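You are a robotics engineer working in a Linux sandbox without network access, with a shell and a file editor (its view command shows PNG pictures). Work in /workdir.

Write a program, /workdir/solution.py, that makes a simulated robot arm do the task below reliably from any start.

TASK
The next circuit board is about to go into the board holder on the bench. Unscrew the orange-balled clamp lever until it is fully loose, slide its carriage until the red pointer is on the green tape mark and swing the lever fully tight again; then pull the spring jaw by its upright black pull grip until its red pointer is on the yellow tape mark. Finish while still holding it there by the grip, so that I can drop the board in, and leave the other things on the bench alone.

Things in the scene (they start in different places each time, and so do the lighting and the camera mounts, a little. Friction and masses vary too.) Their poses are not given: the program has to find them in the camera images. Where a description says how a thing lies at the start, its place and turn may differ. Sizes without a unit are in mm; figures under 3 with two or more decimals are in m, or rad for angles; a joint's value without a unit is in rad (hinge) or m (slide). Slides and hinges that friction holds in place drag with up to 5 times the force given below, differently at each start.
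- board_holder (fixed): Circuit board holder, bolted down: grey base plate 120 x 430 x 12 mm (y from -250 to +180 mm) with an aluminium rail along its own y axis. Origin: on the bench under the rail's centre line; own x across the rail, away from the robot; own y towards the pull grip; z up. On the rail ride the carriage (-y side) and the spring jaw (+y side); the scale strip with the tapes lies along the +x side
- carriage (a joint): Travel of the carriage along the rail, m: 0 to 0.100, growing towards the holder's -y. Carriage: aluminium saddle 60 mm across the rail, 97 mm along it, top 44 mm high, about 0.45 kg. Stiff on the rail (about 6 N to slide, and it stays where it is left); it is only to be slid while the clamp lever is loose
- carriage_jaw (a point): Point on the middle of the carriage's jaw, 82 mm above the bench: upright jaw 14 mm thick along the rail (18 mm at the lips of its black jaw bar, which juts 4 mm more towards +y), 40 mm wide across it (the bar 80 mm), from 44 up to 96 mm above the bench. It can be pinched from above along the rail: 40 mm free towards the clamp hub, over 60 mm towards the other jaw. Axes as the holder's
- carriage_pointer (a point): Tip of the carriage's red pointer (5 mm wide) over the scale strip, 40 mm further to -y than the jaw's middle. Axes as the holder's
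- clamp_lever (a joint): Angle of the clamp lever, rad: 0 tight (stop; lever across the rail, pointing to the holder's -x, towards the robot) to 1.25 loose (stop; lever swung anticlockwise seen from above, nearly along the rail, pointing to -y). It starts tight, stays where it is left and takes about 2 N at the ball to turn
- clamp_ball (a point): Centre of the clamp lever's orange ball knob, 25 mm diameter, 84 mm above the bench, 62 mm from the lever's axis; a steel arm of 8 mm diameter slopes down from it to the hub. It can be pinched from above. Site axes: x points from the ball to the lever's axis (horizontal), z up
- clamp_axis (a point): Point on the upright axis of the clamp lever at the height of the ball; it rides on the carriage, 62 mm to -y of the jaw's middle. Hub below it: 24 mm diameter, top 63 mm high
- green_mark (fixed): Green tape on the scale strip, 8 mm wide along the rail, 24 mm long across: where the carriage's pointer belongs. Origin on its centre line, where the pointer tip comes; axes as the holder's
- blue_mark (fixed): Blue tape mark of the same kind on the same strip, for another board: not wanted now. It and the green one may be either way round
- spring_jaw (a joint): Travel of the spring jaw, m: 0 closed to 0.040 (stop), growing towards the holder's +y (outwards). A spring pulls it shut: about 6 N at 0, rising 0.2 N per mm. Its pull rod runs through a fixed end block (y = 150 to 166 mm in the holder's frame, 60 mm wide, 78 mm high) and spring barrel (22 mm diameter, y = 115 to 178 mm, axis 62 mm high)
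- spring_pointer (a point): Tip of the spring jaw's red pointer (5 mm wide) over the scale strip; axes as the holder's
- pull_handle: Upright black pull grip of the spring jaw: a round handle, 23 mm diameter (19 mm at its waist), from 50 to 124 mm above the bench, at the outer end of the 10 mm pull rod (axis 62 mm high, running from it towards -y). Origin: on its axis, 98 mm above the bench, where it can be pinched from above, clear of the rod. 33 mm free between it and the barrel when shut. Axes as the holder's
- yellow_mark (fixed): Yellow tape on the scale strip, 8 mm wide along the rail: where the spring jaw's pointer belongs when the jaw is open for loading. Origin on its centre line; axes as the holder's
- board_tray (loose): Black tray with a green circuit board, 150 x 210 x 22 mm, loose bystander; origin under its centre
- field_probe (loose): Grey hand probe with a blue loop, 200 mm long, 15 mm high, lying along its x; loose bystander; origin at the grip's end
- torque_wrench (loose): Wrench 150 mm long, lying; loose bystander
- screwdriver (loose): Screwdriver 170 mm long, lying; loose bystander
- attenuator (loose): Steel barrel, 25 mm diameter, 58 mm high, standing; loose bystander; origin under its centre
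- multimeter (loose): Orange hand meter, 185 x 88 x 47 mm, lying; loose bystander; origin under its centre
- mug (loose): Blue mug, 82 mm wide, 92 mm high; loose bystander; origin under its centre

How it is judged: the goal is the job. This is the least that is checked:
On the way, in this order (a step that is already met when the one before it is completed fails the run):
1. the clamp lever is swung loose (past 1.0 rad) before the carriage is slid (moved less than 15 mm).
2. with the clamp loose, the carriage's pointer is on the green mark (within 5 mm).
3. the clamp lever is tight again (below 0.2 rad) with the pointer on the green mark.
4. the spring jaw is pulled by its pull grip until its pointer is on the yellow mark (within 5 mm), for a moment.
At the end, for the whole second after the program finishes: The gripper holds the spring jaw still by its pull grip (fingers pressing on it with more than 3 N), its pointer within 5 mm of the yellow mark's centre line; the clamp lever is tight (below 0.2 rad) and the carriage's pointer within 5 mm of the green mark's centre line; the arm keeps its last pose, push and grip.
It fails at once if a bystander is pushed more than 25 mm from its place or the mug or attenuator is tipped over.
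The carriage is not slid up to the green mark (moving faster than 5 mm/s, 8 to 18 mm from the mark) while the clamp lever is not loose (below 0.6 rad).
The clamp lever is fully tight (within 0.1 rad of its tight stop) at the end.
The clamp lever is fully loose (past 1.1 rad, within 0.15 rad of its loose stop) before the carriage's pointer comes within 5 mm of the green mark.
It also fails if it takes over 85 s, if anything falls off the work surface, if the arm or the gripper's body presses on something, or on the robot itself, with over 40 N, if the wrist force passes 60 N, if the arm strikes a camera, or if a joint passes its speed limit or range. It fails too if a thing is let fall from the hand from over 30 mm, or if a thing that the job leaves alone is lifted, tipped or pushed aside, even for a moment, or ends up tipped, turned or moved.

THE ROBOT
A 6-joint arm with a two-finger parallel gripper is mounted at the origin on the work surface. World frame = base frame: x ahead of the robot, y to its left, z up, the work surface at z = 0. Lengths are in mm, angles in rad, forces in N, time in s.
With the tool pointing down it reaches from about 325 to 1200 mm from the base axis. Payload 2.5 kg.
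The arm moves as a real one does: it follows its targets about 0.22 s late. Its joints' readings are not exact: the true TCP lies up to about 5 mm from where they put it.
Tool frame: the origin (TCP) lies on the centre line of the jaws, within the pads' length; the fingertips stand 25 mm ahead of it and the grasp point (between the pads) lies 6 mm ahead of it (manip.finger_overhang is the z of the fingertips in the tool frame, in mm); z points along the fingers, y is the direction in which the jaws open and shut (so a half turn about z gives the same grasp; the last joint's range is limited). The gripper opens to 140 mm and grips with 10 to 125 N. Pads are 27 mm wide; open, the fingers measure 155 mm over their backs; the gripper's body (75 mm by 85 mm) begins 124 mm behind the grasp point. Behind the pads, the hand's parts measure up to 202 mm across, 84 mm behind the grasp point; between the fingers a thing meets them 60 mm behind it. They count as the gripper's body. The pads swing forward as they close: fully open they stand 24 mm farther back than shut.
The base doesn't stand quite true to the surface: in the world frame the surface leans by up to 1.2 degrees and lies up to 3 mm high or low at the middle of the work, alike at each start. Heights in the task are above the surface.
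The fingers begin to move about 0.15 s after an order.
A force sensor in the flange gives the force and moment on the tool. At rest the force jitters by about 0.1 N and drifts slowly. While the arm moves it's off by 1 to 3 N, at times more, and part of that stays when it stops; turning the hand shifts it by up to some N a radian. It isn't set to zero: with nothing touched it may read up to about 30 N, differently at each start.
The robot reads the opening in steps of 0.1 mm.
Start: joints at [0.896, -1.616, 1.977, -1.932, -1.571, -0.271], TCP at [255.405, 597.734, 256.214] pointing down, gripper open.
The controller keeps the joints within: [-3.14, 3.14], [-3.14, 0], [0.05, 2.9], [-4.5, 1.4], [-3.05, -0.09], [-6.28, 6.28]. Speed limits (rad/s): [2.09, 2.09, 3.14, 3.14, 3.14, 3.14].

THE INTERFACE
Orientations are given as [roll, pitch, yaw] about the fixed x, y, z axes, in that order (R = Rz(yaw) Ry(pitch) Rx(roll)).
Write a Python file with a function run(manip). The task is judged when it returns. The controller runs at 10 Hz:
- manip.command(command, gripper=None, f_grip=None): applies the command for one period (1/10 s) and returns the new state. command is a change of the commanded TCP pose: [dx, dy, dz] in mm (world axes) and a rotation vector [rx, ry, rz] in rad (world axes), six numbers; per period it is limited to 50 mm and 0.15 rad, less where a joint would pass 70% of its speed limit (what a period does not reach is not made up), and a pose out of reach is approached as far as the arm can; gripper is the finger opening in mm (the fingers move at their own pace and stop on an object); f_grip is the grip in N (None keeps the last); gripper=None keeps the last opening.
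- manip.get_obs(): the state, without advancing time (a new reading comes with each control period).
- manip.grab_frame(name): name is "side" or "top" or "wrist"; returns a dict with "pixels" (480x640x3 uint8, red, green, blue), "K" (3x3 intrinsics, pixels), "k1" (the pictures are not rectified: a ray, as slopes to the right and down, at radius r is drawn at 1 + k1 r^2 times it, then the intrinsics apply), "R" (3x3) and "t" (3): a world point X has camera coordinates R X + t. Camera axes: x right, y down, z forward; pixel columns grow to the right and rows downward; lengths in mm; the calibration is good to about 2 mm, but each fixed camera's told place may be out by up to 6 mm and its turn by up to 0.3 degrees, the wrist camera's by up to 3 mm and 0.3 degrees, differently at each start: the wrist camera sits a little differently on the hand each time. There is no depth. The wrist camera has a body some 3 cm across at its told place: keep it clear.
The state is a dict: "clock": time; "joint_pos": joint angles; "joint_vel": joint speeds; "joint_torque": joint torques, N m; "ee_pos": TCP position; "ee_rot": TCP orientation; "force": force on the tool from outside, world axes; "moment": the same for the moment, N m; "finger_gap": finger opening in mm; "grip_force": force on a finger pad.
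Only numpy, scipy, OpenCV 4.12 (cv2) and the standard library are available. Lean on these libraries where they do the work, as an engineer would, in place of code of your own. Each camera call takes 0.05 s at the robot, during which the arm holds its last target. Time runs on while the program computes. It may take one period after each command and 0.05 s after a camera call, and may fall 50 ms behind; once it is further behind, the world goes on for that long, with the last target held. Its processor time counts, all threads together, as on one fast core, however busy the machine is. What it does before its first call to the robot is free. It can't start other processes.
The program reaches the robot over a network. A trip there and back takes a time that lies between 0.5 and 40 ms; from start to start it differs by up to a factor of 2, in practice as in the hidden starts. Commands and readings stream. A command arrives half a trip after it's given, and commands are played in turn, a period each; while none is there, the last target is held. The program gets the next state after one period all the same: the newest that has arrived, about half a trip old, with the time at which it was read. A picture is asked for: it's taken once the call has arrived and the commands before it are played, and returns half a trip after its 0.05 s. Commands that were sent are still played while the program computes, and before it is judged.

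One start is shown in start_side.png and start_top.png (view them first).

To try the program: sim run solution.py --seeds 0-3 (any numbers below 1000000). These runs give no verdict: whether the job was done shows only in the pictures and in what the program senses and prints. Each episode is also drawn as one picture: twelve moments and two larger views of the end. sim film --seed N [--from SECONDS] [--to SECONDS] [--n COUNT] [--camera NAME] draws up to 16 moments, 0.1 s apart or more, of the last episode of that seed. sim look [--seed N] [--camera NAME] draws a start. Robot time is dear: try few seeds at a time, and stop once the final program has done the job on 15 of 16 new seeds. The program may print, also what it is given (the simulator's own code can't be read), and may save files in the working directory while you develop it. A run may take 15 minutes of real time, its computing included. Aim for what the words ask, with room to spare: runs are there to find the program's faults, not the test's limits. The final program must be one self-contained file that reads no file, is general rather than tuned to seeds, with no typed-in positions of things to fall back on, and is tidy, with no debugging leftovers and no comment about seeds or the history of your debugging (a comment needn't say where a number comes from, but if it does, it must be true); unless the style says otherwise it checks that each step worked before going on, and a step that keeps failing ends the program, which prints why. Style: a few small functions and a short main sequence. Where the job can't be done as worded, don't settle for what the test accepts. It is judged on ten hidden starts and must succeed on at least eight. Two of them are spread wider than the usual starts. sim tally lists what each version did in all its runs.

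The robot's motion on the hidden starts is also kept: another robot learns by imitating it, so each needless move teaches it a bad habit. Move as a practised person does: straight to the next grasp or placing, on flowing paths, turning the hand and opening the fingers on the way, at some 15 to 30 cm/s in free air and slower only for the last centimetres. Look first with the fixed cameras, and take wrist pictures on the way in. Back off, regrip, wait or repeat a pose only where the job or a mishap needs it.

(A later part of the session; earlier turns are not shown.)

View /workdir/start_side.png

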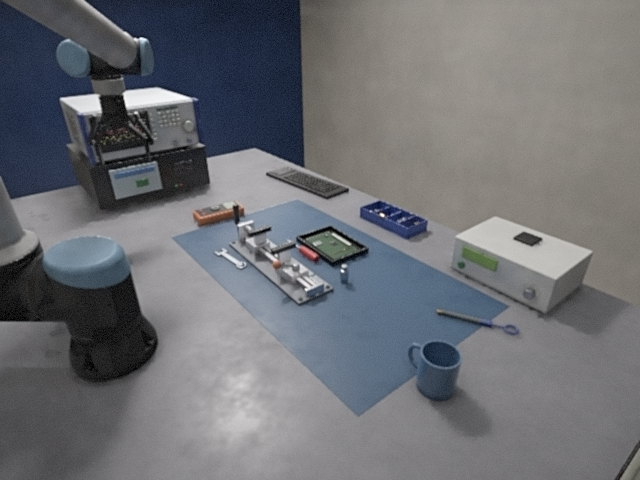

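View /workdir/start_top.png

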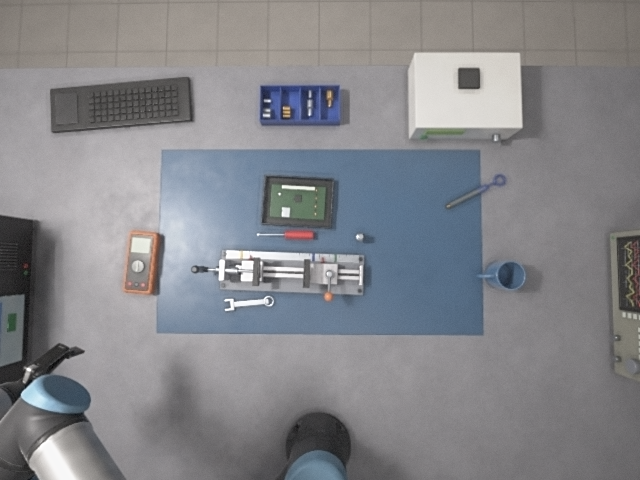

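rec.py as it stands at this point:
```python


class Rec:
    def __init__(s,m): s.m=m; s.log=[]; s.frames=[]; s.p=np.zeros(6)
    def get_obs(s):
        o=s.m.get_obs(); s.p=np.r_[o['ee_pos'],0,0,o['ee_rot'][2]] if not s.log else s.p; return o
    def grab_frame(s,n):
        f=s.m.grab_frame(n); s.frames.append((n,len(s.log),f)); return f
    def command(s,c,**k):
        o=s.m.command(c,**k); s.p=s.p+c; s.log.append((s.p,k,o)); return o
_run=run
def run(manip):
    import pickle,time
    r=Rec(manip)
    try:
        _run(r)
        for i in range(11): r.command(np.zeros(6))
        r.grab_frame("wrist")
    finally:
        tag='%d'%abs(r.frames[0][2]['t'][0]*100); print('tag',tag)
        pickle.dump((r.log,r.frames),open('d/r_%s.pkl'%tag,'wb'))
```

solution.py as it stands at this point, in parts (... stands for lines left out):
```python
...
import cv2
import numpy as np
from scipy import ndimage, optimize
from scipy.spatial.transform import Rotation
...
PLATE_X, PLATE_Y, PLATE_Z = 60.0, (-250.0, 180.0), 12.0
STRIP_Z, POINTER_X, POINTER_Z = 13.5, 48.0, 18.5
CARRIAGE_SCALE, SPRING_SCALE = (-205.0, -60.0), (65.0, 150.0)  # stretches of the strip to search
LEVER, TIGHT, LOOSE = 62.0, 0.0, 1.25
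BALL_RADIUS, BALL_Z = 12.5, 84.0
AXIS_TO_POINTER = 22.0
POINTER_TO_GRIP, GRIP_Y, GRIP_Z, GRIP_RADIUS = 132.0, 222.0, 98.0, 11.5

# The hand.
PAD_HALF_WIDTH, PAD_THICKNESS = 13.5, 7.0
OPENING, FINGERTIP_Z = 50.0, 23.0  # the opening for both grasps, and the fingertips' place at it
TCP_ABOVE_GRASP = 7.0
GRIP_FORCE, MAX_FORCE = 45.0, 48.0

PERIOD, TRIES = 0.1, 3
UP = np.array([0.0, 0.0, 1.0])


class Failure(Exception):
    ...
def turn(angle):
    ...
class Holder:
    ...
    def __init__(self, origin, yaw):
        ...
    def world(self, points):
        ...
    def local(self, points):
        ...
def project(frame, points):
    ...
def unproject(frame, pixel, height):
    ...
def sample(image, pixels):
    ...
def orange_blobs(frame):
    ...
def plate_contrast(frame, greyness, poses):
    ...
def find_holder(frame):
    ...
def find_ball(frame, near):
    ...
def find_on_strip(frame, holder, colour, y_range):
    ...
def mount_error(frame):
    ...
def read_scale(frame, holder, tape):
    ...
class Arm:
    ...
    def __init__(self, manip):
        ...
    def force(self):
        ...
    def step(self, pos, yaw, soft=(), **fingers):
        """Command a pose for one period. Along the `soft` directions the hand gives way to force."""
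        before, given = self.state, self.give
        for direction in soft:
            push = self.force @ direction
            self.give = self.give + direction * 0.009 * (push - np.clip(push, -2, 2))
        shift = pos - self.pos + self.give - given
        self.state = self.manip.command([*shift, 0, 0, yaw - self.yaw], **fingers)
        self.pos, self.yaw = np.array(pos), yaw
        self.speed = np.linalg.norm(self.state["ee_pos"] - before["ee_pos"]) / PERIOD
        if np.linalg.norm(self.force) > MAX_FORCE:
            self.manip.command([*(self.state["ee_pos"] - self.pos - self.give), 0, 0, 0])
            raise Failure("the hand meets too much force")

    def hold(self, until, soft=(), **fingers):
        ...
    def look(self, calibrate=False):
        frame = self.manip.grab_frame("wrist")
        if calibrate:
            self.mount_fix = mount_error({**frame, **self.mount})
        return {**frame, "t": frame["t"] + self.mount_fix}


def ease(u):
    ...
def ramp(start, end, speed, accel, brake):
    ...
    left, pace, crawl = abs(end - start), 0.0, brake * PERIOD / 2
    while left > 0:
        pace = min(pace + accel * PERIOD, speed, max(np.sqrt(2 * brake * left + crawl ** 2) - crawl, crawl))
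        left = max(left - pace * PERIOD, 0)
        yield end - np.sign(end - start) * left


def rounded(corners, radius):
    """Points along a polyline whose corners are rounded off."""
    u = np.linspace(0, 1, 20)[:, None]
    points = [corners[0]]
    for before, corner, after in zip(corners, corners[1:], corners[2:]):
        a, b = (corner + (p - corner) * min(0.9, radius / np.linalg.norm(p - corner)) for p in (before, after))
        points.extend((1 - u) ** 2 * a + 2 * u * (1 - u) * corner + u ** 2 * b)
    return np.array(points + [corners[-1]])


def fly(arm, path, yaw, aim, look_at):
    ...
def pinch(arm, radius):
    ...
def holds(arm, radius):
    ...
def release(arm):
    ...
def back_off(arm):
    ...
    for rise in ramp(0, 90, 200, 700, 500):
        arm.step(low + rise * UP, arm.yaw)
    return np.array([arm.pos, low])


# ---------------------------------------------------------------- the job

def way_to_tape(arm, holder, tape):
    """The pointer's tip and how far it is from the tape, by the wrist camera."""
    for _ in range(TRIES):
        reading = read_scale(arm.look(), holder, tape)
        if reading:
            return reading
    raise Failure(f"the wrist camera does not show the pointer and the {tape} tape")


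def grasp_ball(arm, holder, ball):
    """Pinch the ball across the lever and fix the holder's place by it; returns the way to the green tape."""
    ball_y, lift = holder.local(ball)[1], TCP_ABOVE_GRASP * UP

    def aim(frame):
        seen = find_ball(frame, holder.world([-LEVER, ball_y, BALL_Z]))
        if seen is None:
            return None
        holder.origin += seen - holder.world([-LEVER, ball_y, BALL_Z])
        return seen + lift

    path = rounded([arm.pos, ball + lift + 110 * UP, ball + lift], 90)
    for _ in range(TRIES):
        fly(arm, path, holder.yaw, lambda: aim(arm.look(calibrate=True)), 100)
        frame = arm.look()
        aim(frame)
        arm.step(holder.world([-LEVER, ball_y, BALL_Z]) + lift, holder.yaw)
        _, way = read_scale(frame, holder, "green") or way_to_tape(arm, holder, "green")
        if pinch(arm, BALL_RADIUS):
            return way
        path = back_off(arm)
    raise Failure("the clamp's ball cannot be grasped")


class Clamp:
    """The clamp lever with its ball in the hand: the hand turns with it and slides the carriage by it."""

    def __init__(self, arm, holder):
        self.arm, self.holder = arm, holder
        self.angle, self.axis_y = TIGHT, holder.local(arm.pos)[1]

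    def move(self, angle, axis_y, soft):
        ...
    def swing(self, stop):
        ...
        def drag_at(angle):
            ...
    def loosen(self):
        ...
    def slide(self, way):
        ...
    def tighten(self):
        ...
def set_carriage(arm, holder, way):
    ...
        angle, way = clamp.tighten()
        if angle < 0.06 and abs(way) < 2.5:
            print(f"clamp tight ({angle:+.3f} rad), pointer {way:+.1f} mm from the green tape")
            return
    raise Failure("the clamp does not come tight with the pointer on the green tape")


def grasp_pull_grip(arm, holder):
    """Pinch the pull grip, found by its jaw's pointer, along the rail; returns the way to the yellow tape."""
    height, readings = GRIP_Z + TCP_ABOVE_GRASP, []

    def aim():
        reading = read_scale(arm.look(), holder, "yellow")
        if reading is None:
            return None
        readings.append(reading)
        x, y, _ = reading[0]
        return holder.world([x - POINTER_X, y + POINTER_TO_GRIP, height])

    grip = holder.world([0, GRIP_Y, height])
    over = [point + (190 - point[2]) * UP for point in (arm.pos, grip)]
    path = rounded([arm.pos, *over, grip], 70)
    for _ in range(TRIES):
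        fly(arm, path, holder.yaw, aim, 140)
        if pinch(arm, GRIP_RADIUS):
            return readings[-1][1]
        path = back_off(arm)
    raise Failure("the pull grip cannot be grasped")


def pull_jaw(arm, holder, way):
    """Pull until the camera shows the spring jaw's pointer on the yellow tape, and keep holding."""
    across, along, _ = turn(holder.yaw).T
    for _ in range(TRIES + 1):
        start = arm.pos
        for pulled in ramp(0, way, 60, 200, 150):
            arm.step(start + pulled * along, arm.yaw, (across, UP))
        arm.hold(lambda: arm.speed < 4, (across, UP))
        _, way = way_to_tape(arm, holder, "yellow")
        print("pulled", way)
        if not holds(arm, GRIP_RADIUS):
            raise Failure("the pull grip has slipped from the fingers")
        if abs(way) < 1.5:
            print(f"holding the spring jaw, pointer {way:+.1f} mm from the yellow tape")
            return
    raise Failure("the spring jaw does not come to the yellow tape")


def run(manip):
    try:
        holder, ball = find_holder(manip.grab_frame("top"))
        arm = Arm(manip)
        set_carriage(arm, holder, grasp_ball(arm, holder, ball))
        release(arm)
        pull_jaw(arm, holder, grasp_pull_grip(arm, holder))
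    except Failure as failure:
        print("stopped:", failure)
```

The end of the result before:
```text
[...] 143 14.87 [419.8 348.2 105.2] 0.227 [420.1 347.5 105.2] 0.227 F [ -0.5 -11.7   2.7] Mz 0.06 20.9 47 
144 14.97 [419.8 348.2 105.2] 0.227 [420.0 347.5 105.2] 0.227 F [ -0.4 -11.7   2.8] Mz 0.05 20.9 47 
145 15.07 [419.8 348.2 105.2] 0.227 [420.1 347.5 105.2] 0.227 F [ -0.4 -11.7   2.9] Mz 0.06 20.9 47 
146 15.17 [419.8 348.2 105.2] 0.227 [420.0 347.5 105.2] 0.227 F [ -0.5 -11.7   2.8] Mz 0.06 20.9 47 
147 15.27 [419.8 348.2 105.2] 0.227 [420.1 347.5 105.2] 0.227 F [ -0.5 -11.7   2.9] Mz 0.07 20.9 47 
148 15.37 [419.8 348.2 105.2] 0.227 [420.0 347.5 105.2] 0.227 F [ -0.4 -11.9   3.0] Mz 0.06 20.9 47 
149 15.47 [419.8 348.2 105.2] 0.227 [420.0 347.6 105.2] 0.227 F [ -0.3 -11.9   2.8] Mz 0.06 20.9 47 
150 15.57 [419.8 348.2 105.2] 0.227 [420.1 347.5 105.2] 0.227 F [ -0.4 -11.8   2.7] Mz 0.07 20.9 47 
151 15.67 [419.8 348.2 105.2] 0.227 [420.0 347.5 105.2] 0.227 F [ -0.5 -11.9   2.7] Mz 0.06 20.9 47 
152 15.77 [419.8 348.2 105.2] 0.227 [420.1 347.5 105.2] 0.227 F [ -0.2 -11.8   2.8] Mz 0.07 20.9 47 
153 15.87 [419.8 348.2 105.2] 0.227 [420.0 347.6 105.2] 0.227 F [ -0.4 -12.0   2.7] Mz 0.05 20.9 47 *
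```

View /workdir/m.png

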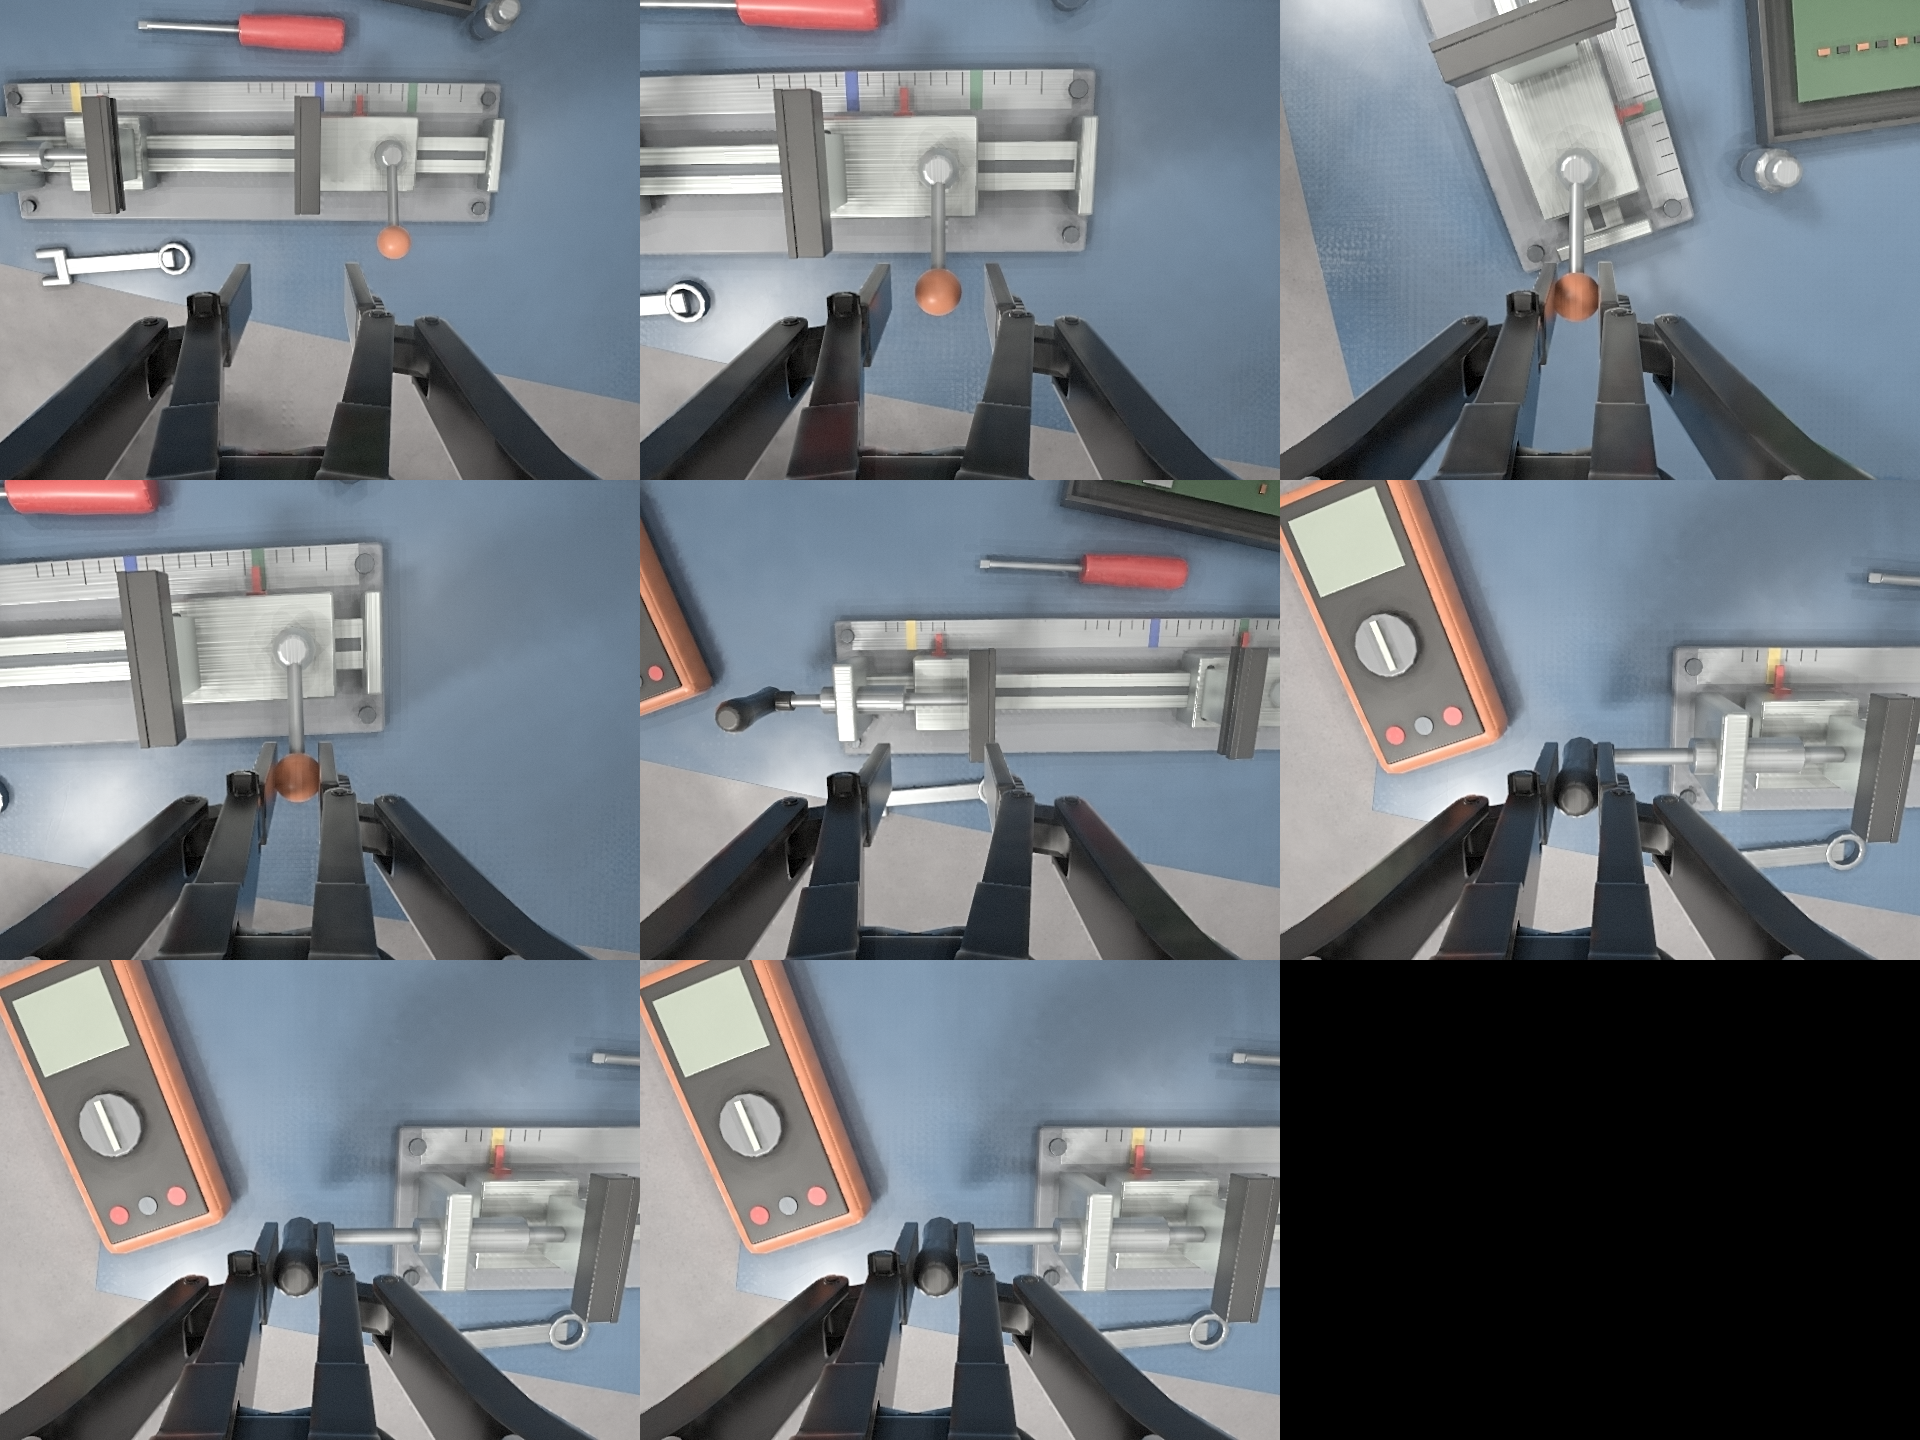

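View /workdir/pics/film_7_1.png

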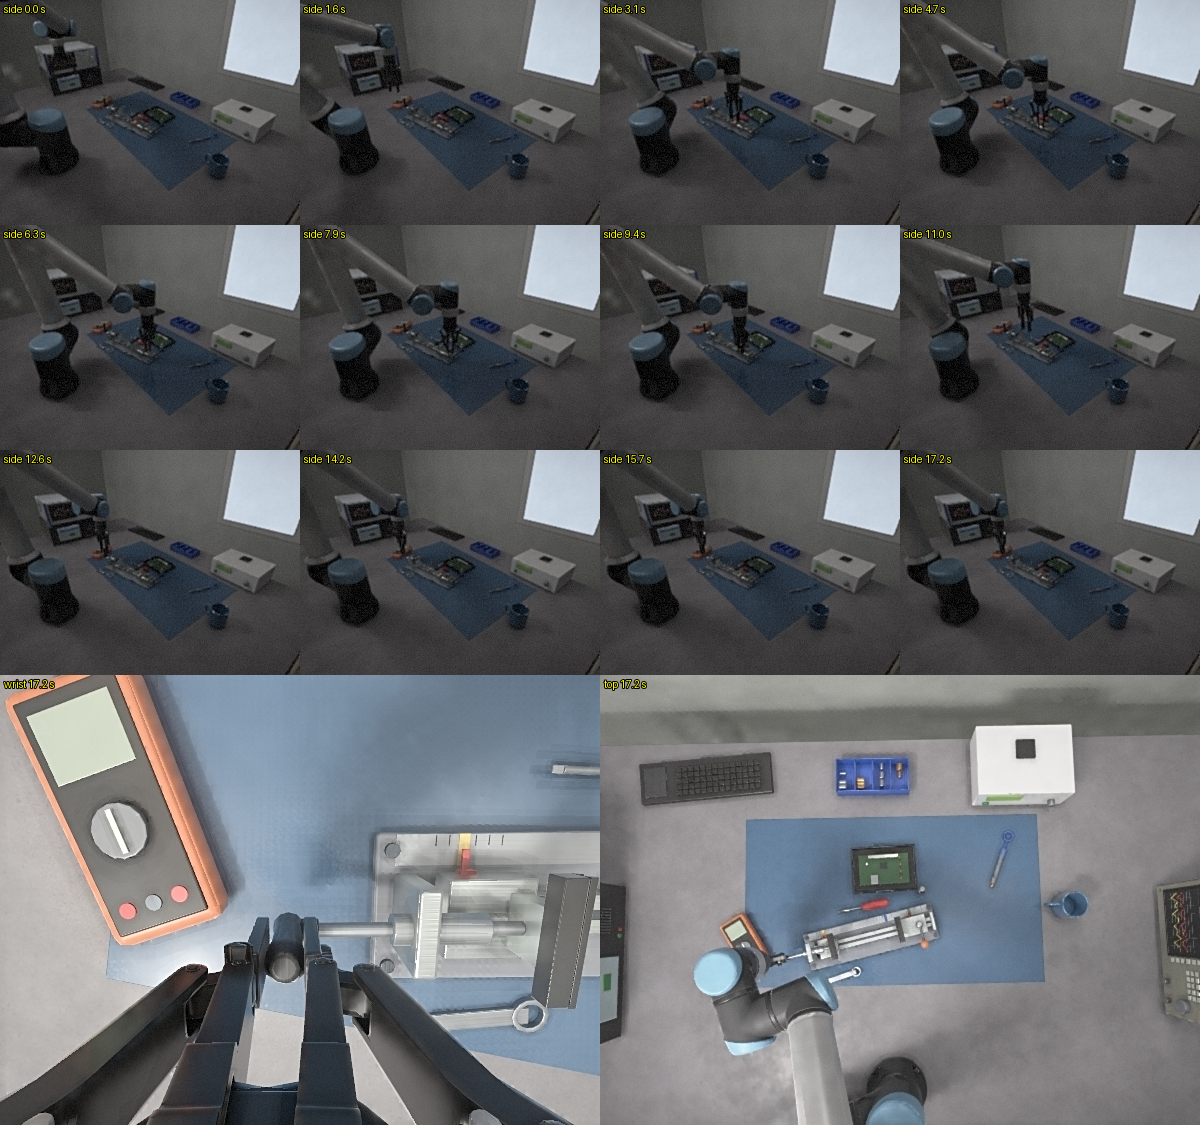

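```bash
cd /workdir; python3 - <<'E'
s=open('arm.py').read()
def rep(a,b):
    global s
    assert a in s,a
    s=s.replace(a,b)
rep("direction * 0.009 *","direction * GIVE_RATE *")
rep("np.clip(push, -2, 2)","np.clip(push, -FORCE_NOISE, FORCE_NOISE)")
rep('''        return {**frame, "t": frame["t"] + self.mount_fix}
''','''        return {**frame, "t": frame["t"] + self.mount_fix, "tcp": frame["R"].T @ (self.mount["t"] - frame["t"])}
''')
a=s.index("def ramp(");b=s.index("def rounded")
s=s[:a]+'''def next_pace(pace, left, speed, accel, brake):
    """The speed for the next period of a move that speeds up, cruises and slows to a stop."""
    crawl = brake * PERIOD / 2
    stopping = max(np.sqrt(2 * brake * left + crawl ** 2) - crawl, crawl)
    return min(pace + accel * PERIOD, speed, stopping, left / PERIOD)


def ramp(start, end, *limits):
    """The values of such a move, one per period."""
    left, pace = abs(end - start), 0.0
    while left > 1e-6:
        pace = next_pace(pace, left, *limits)
        left -= pace * PERIOD
        yield end - np.sign(end - start) * left


'''+s[b:]
a=s.index("def way_to_tape");b=s.index("def grasp_ball")
s=s[:a]+'''def way_to_tape(arm, holder, tape):
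    """The pointer's tip and how far it is from the tape, by the wrist camera."""
    for _ in range(TRIES):
        reading = read_scale(arm.look(), holder, tape)
        if reading:
            return reading
    raise Failure(f"the wrist camera does not show the pointer and the {tape} tape")


def slide_to_tape(arm, holder, tape, way, radius, soft):
    """Move the held part along the rail until its pointer is seen on the tape; returns the way still left."""
    along = turn(holder.yaw)[:, 1]
    for _ in range(TRIES):
        pace, aimed = 0.0, abs(way) < 8
        while abs(way) > 1e-6:
            pace = next_pace(pace, abs(way), 80, 250, 170)
            stride = np.sign(way) * pace * PERIOD
            arm.step(arm.pos + stride * along, arm.yaw, soft)
            way -= stride
            if not aimed and abs(way) < 6:  # a picture under load shows how much the fingers bend
                aimed, frame = True, arm.look()
                reading = read_scale(frame, holder, tape)
                if reading:
                    way = reading[1] - (arm.pos + arm.give - frame["tcp"]) @ along
        arm.hold(lambda: arm.speed < 8, soft)
        if not holds(arm, radius):
            raise Failure(f"the grasp has slipped on the way to the {tape} tape")
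        _, way = way_to_tape(arm, holder, tape)
        print("slid", way)
        if abs(way) < 2:
            return way
    raise Failure(f"the pointer does not come to the {tape} tape")


'''+s[b:]
a=s.index("class Clamp");b=s.index("def grasp_pull_grip")
s=s[:a]+'''def swing(arm, holder, stop):
    """Carry the ball round the lever's axis, the hand turning with it, and creep on until the stop is felt."""
    start = arm.yaw - holder.yaw
    sense = np.sign(stop - start)
    axis = arm.pos + LEVER * turn(arm.yaw)[:, 0]

    def drag_at(angle):
        inwards, sideways, _ = turn(arm.state["ee_rot"][2]).T
        arm.step(axis - LEVER * turn(holder.yaw + angle)[:, 0], holder.yaw + angle, (inwards, UP))
        if not holds(arm, BALL_RADIUS):
            raise Failure("the clamp's ball has slipped from the fingers")
        return sense * (arm.force @ sideways)

    drags = [drag_at(angle) for angle in ramp(start, stop - 0.02 * sense, 1.3, 4, 3)]
    friction = np.median(drags[-4:])
    for past in np.arange(-0.008, 0.07, 0.012):
        if drag_at(stop + sense * past) > friction + 4:
            break
    print("swing", friction, past, arm.state["ee_rot"][2] - holder.yaw)
    drag_at(arm.state["ee_rot"][2] - holder.yaw - 0.01 * sense)


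def set_carriage(arm, holder, way):
    """With the ball in the hand throughout: loosen the clamp, slide the carriage by it and tighten again."""
    for _ in range(TRIES):
        swing(arm, holder, LOOSE)
        loose = np.arccos(np.clip(-holder.local(arm.state["ee_pos"])[0] / LEVER, -1, 1))
        if loose < LOOSE - 0.09:
            raise Failure("the clamp lever does not swing fully loose")
        slide_to_tape(arm, holder, "green", way, BALL_RADIUS, (UP,))
        swing(arm, holder, TIGHT)
        pointer, way = way_to_tape(arm, holder, "green")
        tight = (pointer[1] - AXIS_TO_POINTER - holder.local(arm.state["ee_pos"])[1]) / LEVER
        if tight < 0.06 and abs(way) < 3:
            print(f"lever swung to {loose:.2f} rad and back to {tight:.2f}; pointer {way:+.1f} mm from the green tape")
            return
    raise Failure("the clamp does not come tight with the pointer on the green tape")


'''+s[b:]
a=s.index("def pull_jaw");b=s.index("def run")
s=s[:a]+'''def hold_jaw_open(arm, holder, way):
    way = slide_to_tape(arm, holder, "yellow", way, GRIP_RADIUS, (turn(holder.yaw)[:, 0], UP))
    print(f"holding the spring jaw with {arm.state['grip_force']:.0f} N; pointer {way:+.1f} mm from the yellow tape")


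'''+s[b:]
rep("pull_jaw(arm","hold_jaw_open(arm")
open('arm.py','w').write(s)
s=open('vis.py').read()
rep("GRIP_FORCE, MAX_FORCE = 45.0, 48.0","GRIP_FORCE, MAX_FORCE, FORCE_NOISE = 45.0, 48.0, 2.0\nGIVE_RATE = 0.012  # mm per period that the hand yields for each N")
rep("= 132.0,","= 133.0,")
open('vis.py','w').write(s)
s=open('rec.py').read()
rep("s.log.append((s.p,k,o)); return o","""s.log.append((s.p,k,o))
        if len(s.log)>60 and o['finger_gap']>45 and s.log[-2][2]['finger_gap']<=45: s.grab_frame('wrist')
        return o""")
open('rec.py','w').write(s)
E
cat > ana.py <<'E'
import sys,pickle
from solution import *
np.set_printoptions(suppress=True,linewidth=200,precision=1,floatmode='fixed')
rows=[]
for tag in sys.argv[1:]:
    log,fr=pickle.load(open(f'd/r_{tag}.pkl','rb')); h,b=find_holder(fr[0][2]); F=[f[2] for f in fr[2:]]
    o=log[0][2]; w=fr[1][2]
    m={"R":w["R"]@Rotation.from_euler("xyz",[np.pi,0,1.167]).as_matrix(),"t":w["R"]@[255.4,597.73,256.2]+w["t"]}
    E=[mount_error({**f,**m}) for f in F[:2]]; F=[{**f,'t':f['t']+E[0]} for f in F]
    B=[find_ball(f,b) for f in F[:2]]; h.origin+=B[1]-h.world([-62,h.local(b)[1],84])
    print(tag,'yaw %.2f'%h.yaw,'mount',E[0],E[1],'top err',B[1]-b,'b1-b2',B[0]-B[1])
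    for f,x in zip(F,fr[2:]):
        g,y=read_scale(f,h,'green'),read_scale(f,h,'yellow'); bb=orange_blobs(f)
        print('   ',x[1],g and (g[0][:2],round(float(g[1]),1)),y and (y[0][:2],round(float(y[1]),1)),'lever %.3f'%((g[0][1]-22-h.local(bb[0])[1])/62) if g and bb else '')
    c=[i for i in range(1,len(log)) if log[i][2]['grip_force']>20 and log[i-1][2]['grip_force']<=20]
    print('    close F',[(log[i][2]['force']-log[i-3][2]['force'])@turn(h.yaw) for i in c],'max',max(np.linalg.norm(l[2]['force']-log[c[0]-3][2]['force']) for l in log).round(1))
    rows.append(np.hstack([F[i]['pixels'][:360] for i in (3,5,-1)]))
cv2.imwrite('m.png',np.vstack(rows)[...,::-1])
E
cat vis.py arm.py > solution.py; cat solution.py rec.py > p2.py; sim run p2.py --seeds 10-14 | tee o.txt; python3 ana.py $(grep -o 'tag [0-9]*' o.txt | cut -d' ' -f2)
```

View /workdir/m.png

```text
seed 10: ran (16.34 s)
  peaks (forces smoothed over 0.04 s; joint_speed as a share of its limit): {'wrist_N': 23.48, 'joint_speed': 0.42}
  printed:
    swing 8.785232631446696 0.028000000000000004 1.251667798746999
    slid -1.9276112446646607
    swing 3.9943205300015983 0.052 -0.026764800824916612
    lever swung to 1.24 rad and back to 0.01; pointer -2.1 mm from the green tape
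    slid 1.5523735810113521
    holding the spring jaw with 47 N; pointer +1.6 mm from the yellow tape
    tag 4346
seed 11: ran (20.34 s)
  peaks (forces smoothed over 0.04 s; joint_speed as a share of its limit): {'wrist_N': 28.61, 'joint_speed': 0.45}
  printed:
    swing 7.419884950470936 0.04 1.2645573047697114
    slid 0.6387434554973765
    swing 10.936215494149799 0.064 -0.03903299530297036
    swing 8.608580008258382 0.04 1.2643109332394389
    slid 0.09806629834254466
    swing 6.0507442154994955 0.052 -0.026802404449465606
    lever swung to 1.25 rad and back to 0.01; pointer -0.4 mm from the green tape
    slid 0.7716535433070817
    holding the spring jaw with 47 N; pointer +0.8 mm from the yellow tape
    tag 167
seed 12: ran (16.03 s)
  peaks (forces smoothed over 0.04 s; joint_speed as a share of its limit): {'wrist_N': 26.39, 'joint_speed': 0.43}
  printed:
    swing 7.6390355778113115 0.04 1.2644892682292364
    slid -1.906038116181037
    swing 4.1546516097733655 0.052 -0.026765625117855393
    lever swung to 1.25 rad and back to 0.02; pointer -1.9 mm from the green tape
    slid 1.2230769230769312
    holding the spring jaw with 47 N; pointer +1.2 mm from the yellow tape
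    tag 2590
seed 13: ran (16.33 s)
  peaks (forces smoothed over 0.04 s; joint_speed as a share of its limit): {'wrist_N': 22.29, 'joint_speed': 0.43}
  printed:
    swing 8.892119874003644 0.04 1.2645513440075722
    slid 1.2336519564052253
    swing 8.75027710262524 0.064 -0.03896897959631074
    lever swung to 1.26 rad and back to 0.00; pointer -2.2 mm from the green tape
    slid 1.2281227566403459
    holding the spring jaw with 47 N; pointer +1.2 mm from the yellow tape
    tag 581
seed 14: ran (16.43 s)
  peaks (forces smoothed over 0.04 s; joint_speed as a share of its limit): {'wrist_N': 20.78, 'joint_speed': 0.41}
  printed:
    swing 5.304478185746122 0.04 1.2642594318374947
    slid 1.766576086956519
    swing 7.766227120579318 0.064 -0.03878226678891189
    lever swung to 1.26 rad and back to 0.00; pointer -1.7 mm from the green tape
    slid 1.5350696547546931
    holding the spring jaw with 46 N; pointer +1.5 mm from the yellow tape
    tag 3687
seed 10 drawn, picture: /workdir/pics/film_12_10.png
seed 11 drawn, picture: /workdir/pics/film_12_11.png
seed 12 drawn, picture: /workdir/pics/film_12_12.png
seed 13 drawn, picture: /workdir/pics/film_12_13.png
seed 14 drawn, picture: /workdir/pics/film_12_14.png
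5 run
4346 yaw -0.13 mount [-2.4  1.6  0.0] [-2.4  0.8  0.0] top err [ 0.4 -7.6  0.0] b1-b2 [0.1 0.9 0.0]
    31 (array([  48.5, -130.7]), -26.8) None lever 0.013
    39 (array([  47.5, -131.1]), -26.7) None lever 0.021
    67 (array([  46.5, -145.1]), -13.1) None lever 0.966
    71 (array([  46.0, -156.3]), -1.9) None lever 0.964
    91 (array([  47.0, -155.7]), -2.1) None lever -0.034
    94 (array([  47.0, -155.7]), -2.3) None lever 0.024
    109 (array([  51.5, -155.1]), -1.6) (array([50.0, 93.5]), 30.2) 
    128 None (array([ 51.5, 109.3]), 15.0) 
    133 None (array([ 51.0, 122.7]), 1.6) 
    144 None (array([ 51.0, 123.2]), 1.1) 
    close F [array([-4.3,  3.8, 10.6]), array([-3.8, -6.2,  7.3])] max 24.3
167 yaw -0.19 mount [1.1 2.1 0.0] [1.1 1.1 0.0] top err [ 8.0 -2.6  0.0] b1-b2 [ 0.5 -2.6  0.0]
    26 None None 
    34 (array([  48.0, -129.5]), 41.1) None lever 0.011
    64 (array([  47.5, -109.5]), 22.3) None lever 0.938
    70 (array([ 47.5, -88.5]), 0.6) None lever 0.958
    91 (array([ 48.5, -84.5]), -3.0) None 
    114 (array([ 47.5, -88.2]), 0.1) None lever 0.952
    134 (array([ 48.0, -87.2]), -0.4) None 
    137 (array([ 48.5, -87.4]), -0.6) None lever 0.013
    149 None (array([50.5, 93.8]), 22.0) 
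    168 None (array([ 51.0, 102.3]), 11.7) 
    172 None (array([ 51.0, 112.7]), 0.8) 
    183 None (array([ 51.0, 113.2]), 0.3) 
    close F [array([-6.8,  4.1, 13.6]), array([-4.3, -6.8,  8.0])] max 28.6
2590 yaw -0.12 mount [-0.8 -0.3  0.0] [-0.5  0.0  0.0] top err [  1.9 -10.5   0.0] b1-b2 [ 0.3 -0.1  0.0]
    29 (array([  50.0, -133.2]), -25.2) None lever 0.022
    36 (array([  49.5, -133.0]), -25.3) None lever 0.024
    64 (array([  48.0, -141.1]), -16.9) None lever 0.996
    69 (array([  47.5, -155.9]), -1.9) None lever 0.994
    89 (array([  49.0, -156.0]), -1.9) None lever 0.038
    92 (array([  49.0, -156.2]), -2.0) None lever 0.028
    107 (array([  51.5, -157.8]), -1.6) (array([50.0, 94.8]), 25.5) 
    125 None (array([ 51.0, 102.8]), 16.4) 
    130 None (array([ 51.0, 117.9]), 1.2) 
    141 None (array([ 50.5, 118.5]), 0.5) 
    close F [array([-5.9,  5.8, 12.9]), array([-4.5, -5.7,  7.6])] max 27.1
581 yaw 0.19 mount [1.1 0.5 0.0] [1.3 0.8 0.0] top err [-7.9 -9.0  0.0] b1-b2 [ 1.3 -0.9  0.0]
    28 (array([  51.5, -137.2]), 40.9) (array([49.0, 92.2]), 25.0) lever 0.008
    36 (array([  50.5, -135.5]), 40.6) None lever 0.016
    66 (array([  49.5, -113.7]), 20.0) None 
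    72 (array([ 49.0, -95.2]), 1.2) None 
    93 (array([ 50.0, -93.0]), -2.2) None lever -0.042
    96 (array([ 50.5, -93.3]), -2.0) None lever 0.014
    109 (array([ 52.5, -97.0]), -1.9) (array([51.5, 90.8]), 25.4) lever -0.002
    127 None (array([52.0, 97.0]), 18.3) 
    133 None (array([ 52.0, 114.0]), 1.2) 
    144 None (array([ 52.0, 114.2]), 0.9) 
    close F [array([-4.4,  6.3, 12.6]), array([-3.9,  8.0,  6.0])] max 23.8
3687 yaw 0.19 mount [0.5 0.5 0.0] [ 0.3 -4.8  0.0] top err [ 0.9 -8.8  0.0] b1-b2 [0.9 0.0 0.0]
    31 (array([  50.0, -130.8]), 39.1) (array([50.5, 92.7]), 24.6) lever 0.002
    39 (array([  49.0, -130.4]), 39.1) None lever 0.006
    69 (array([  48.5, -110.1]), 18.3) None lever 0.954
    74 (array([ 48.5, -93.5]), 1.8) None lever 0.948
    95 (array([ 49.0, -89.6]), -1.7) None lever -0.028
    98 (array([ 49.0, -89.8]), -1.5) None lever 0.010
    111 (array([ 52.0, -91.6]), -1.0) (array([52.0, 92.2]), 24.8) lever -0.010
    129 None (array([ 54.0, 100.1]), 16.9) 
    134 None (array([ 54.0, 115.5]), 1.5) 
    145 None (array([ 53.5, 116.2]), 0.8) 
    close F [array([-2.9,  4.2,  8.8]), array([-4.2, -4.7,  5.2])] max 21.3
```

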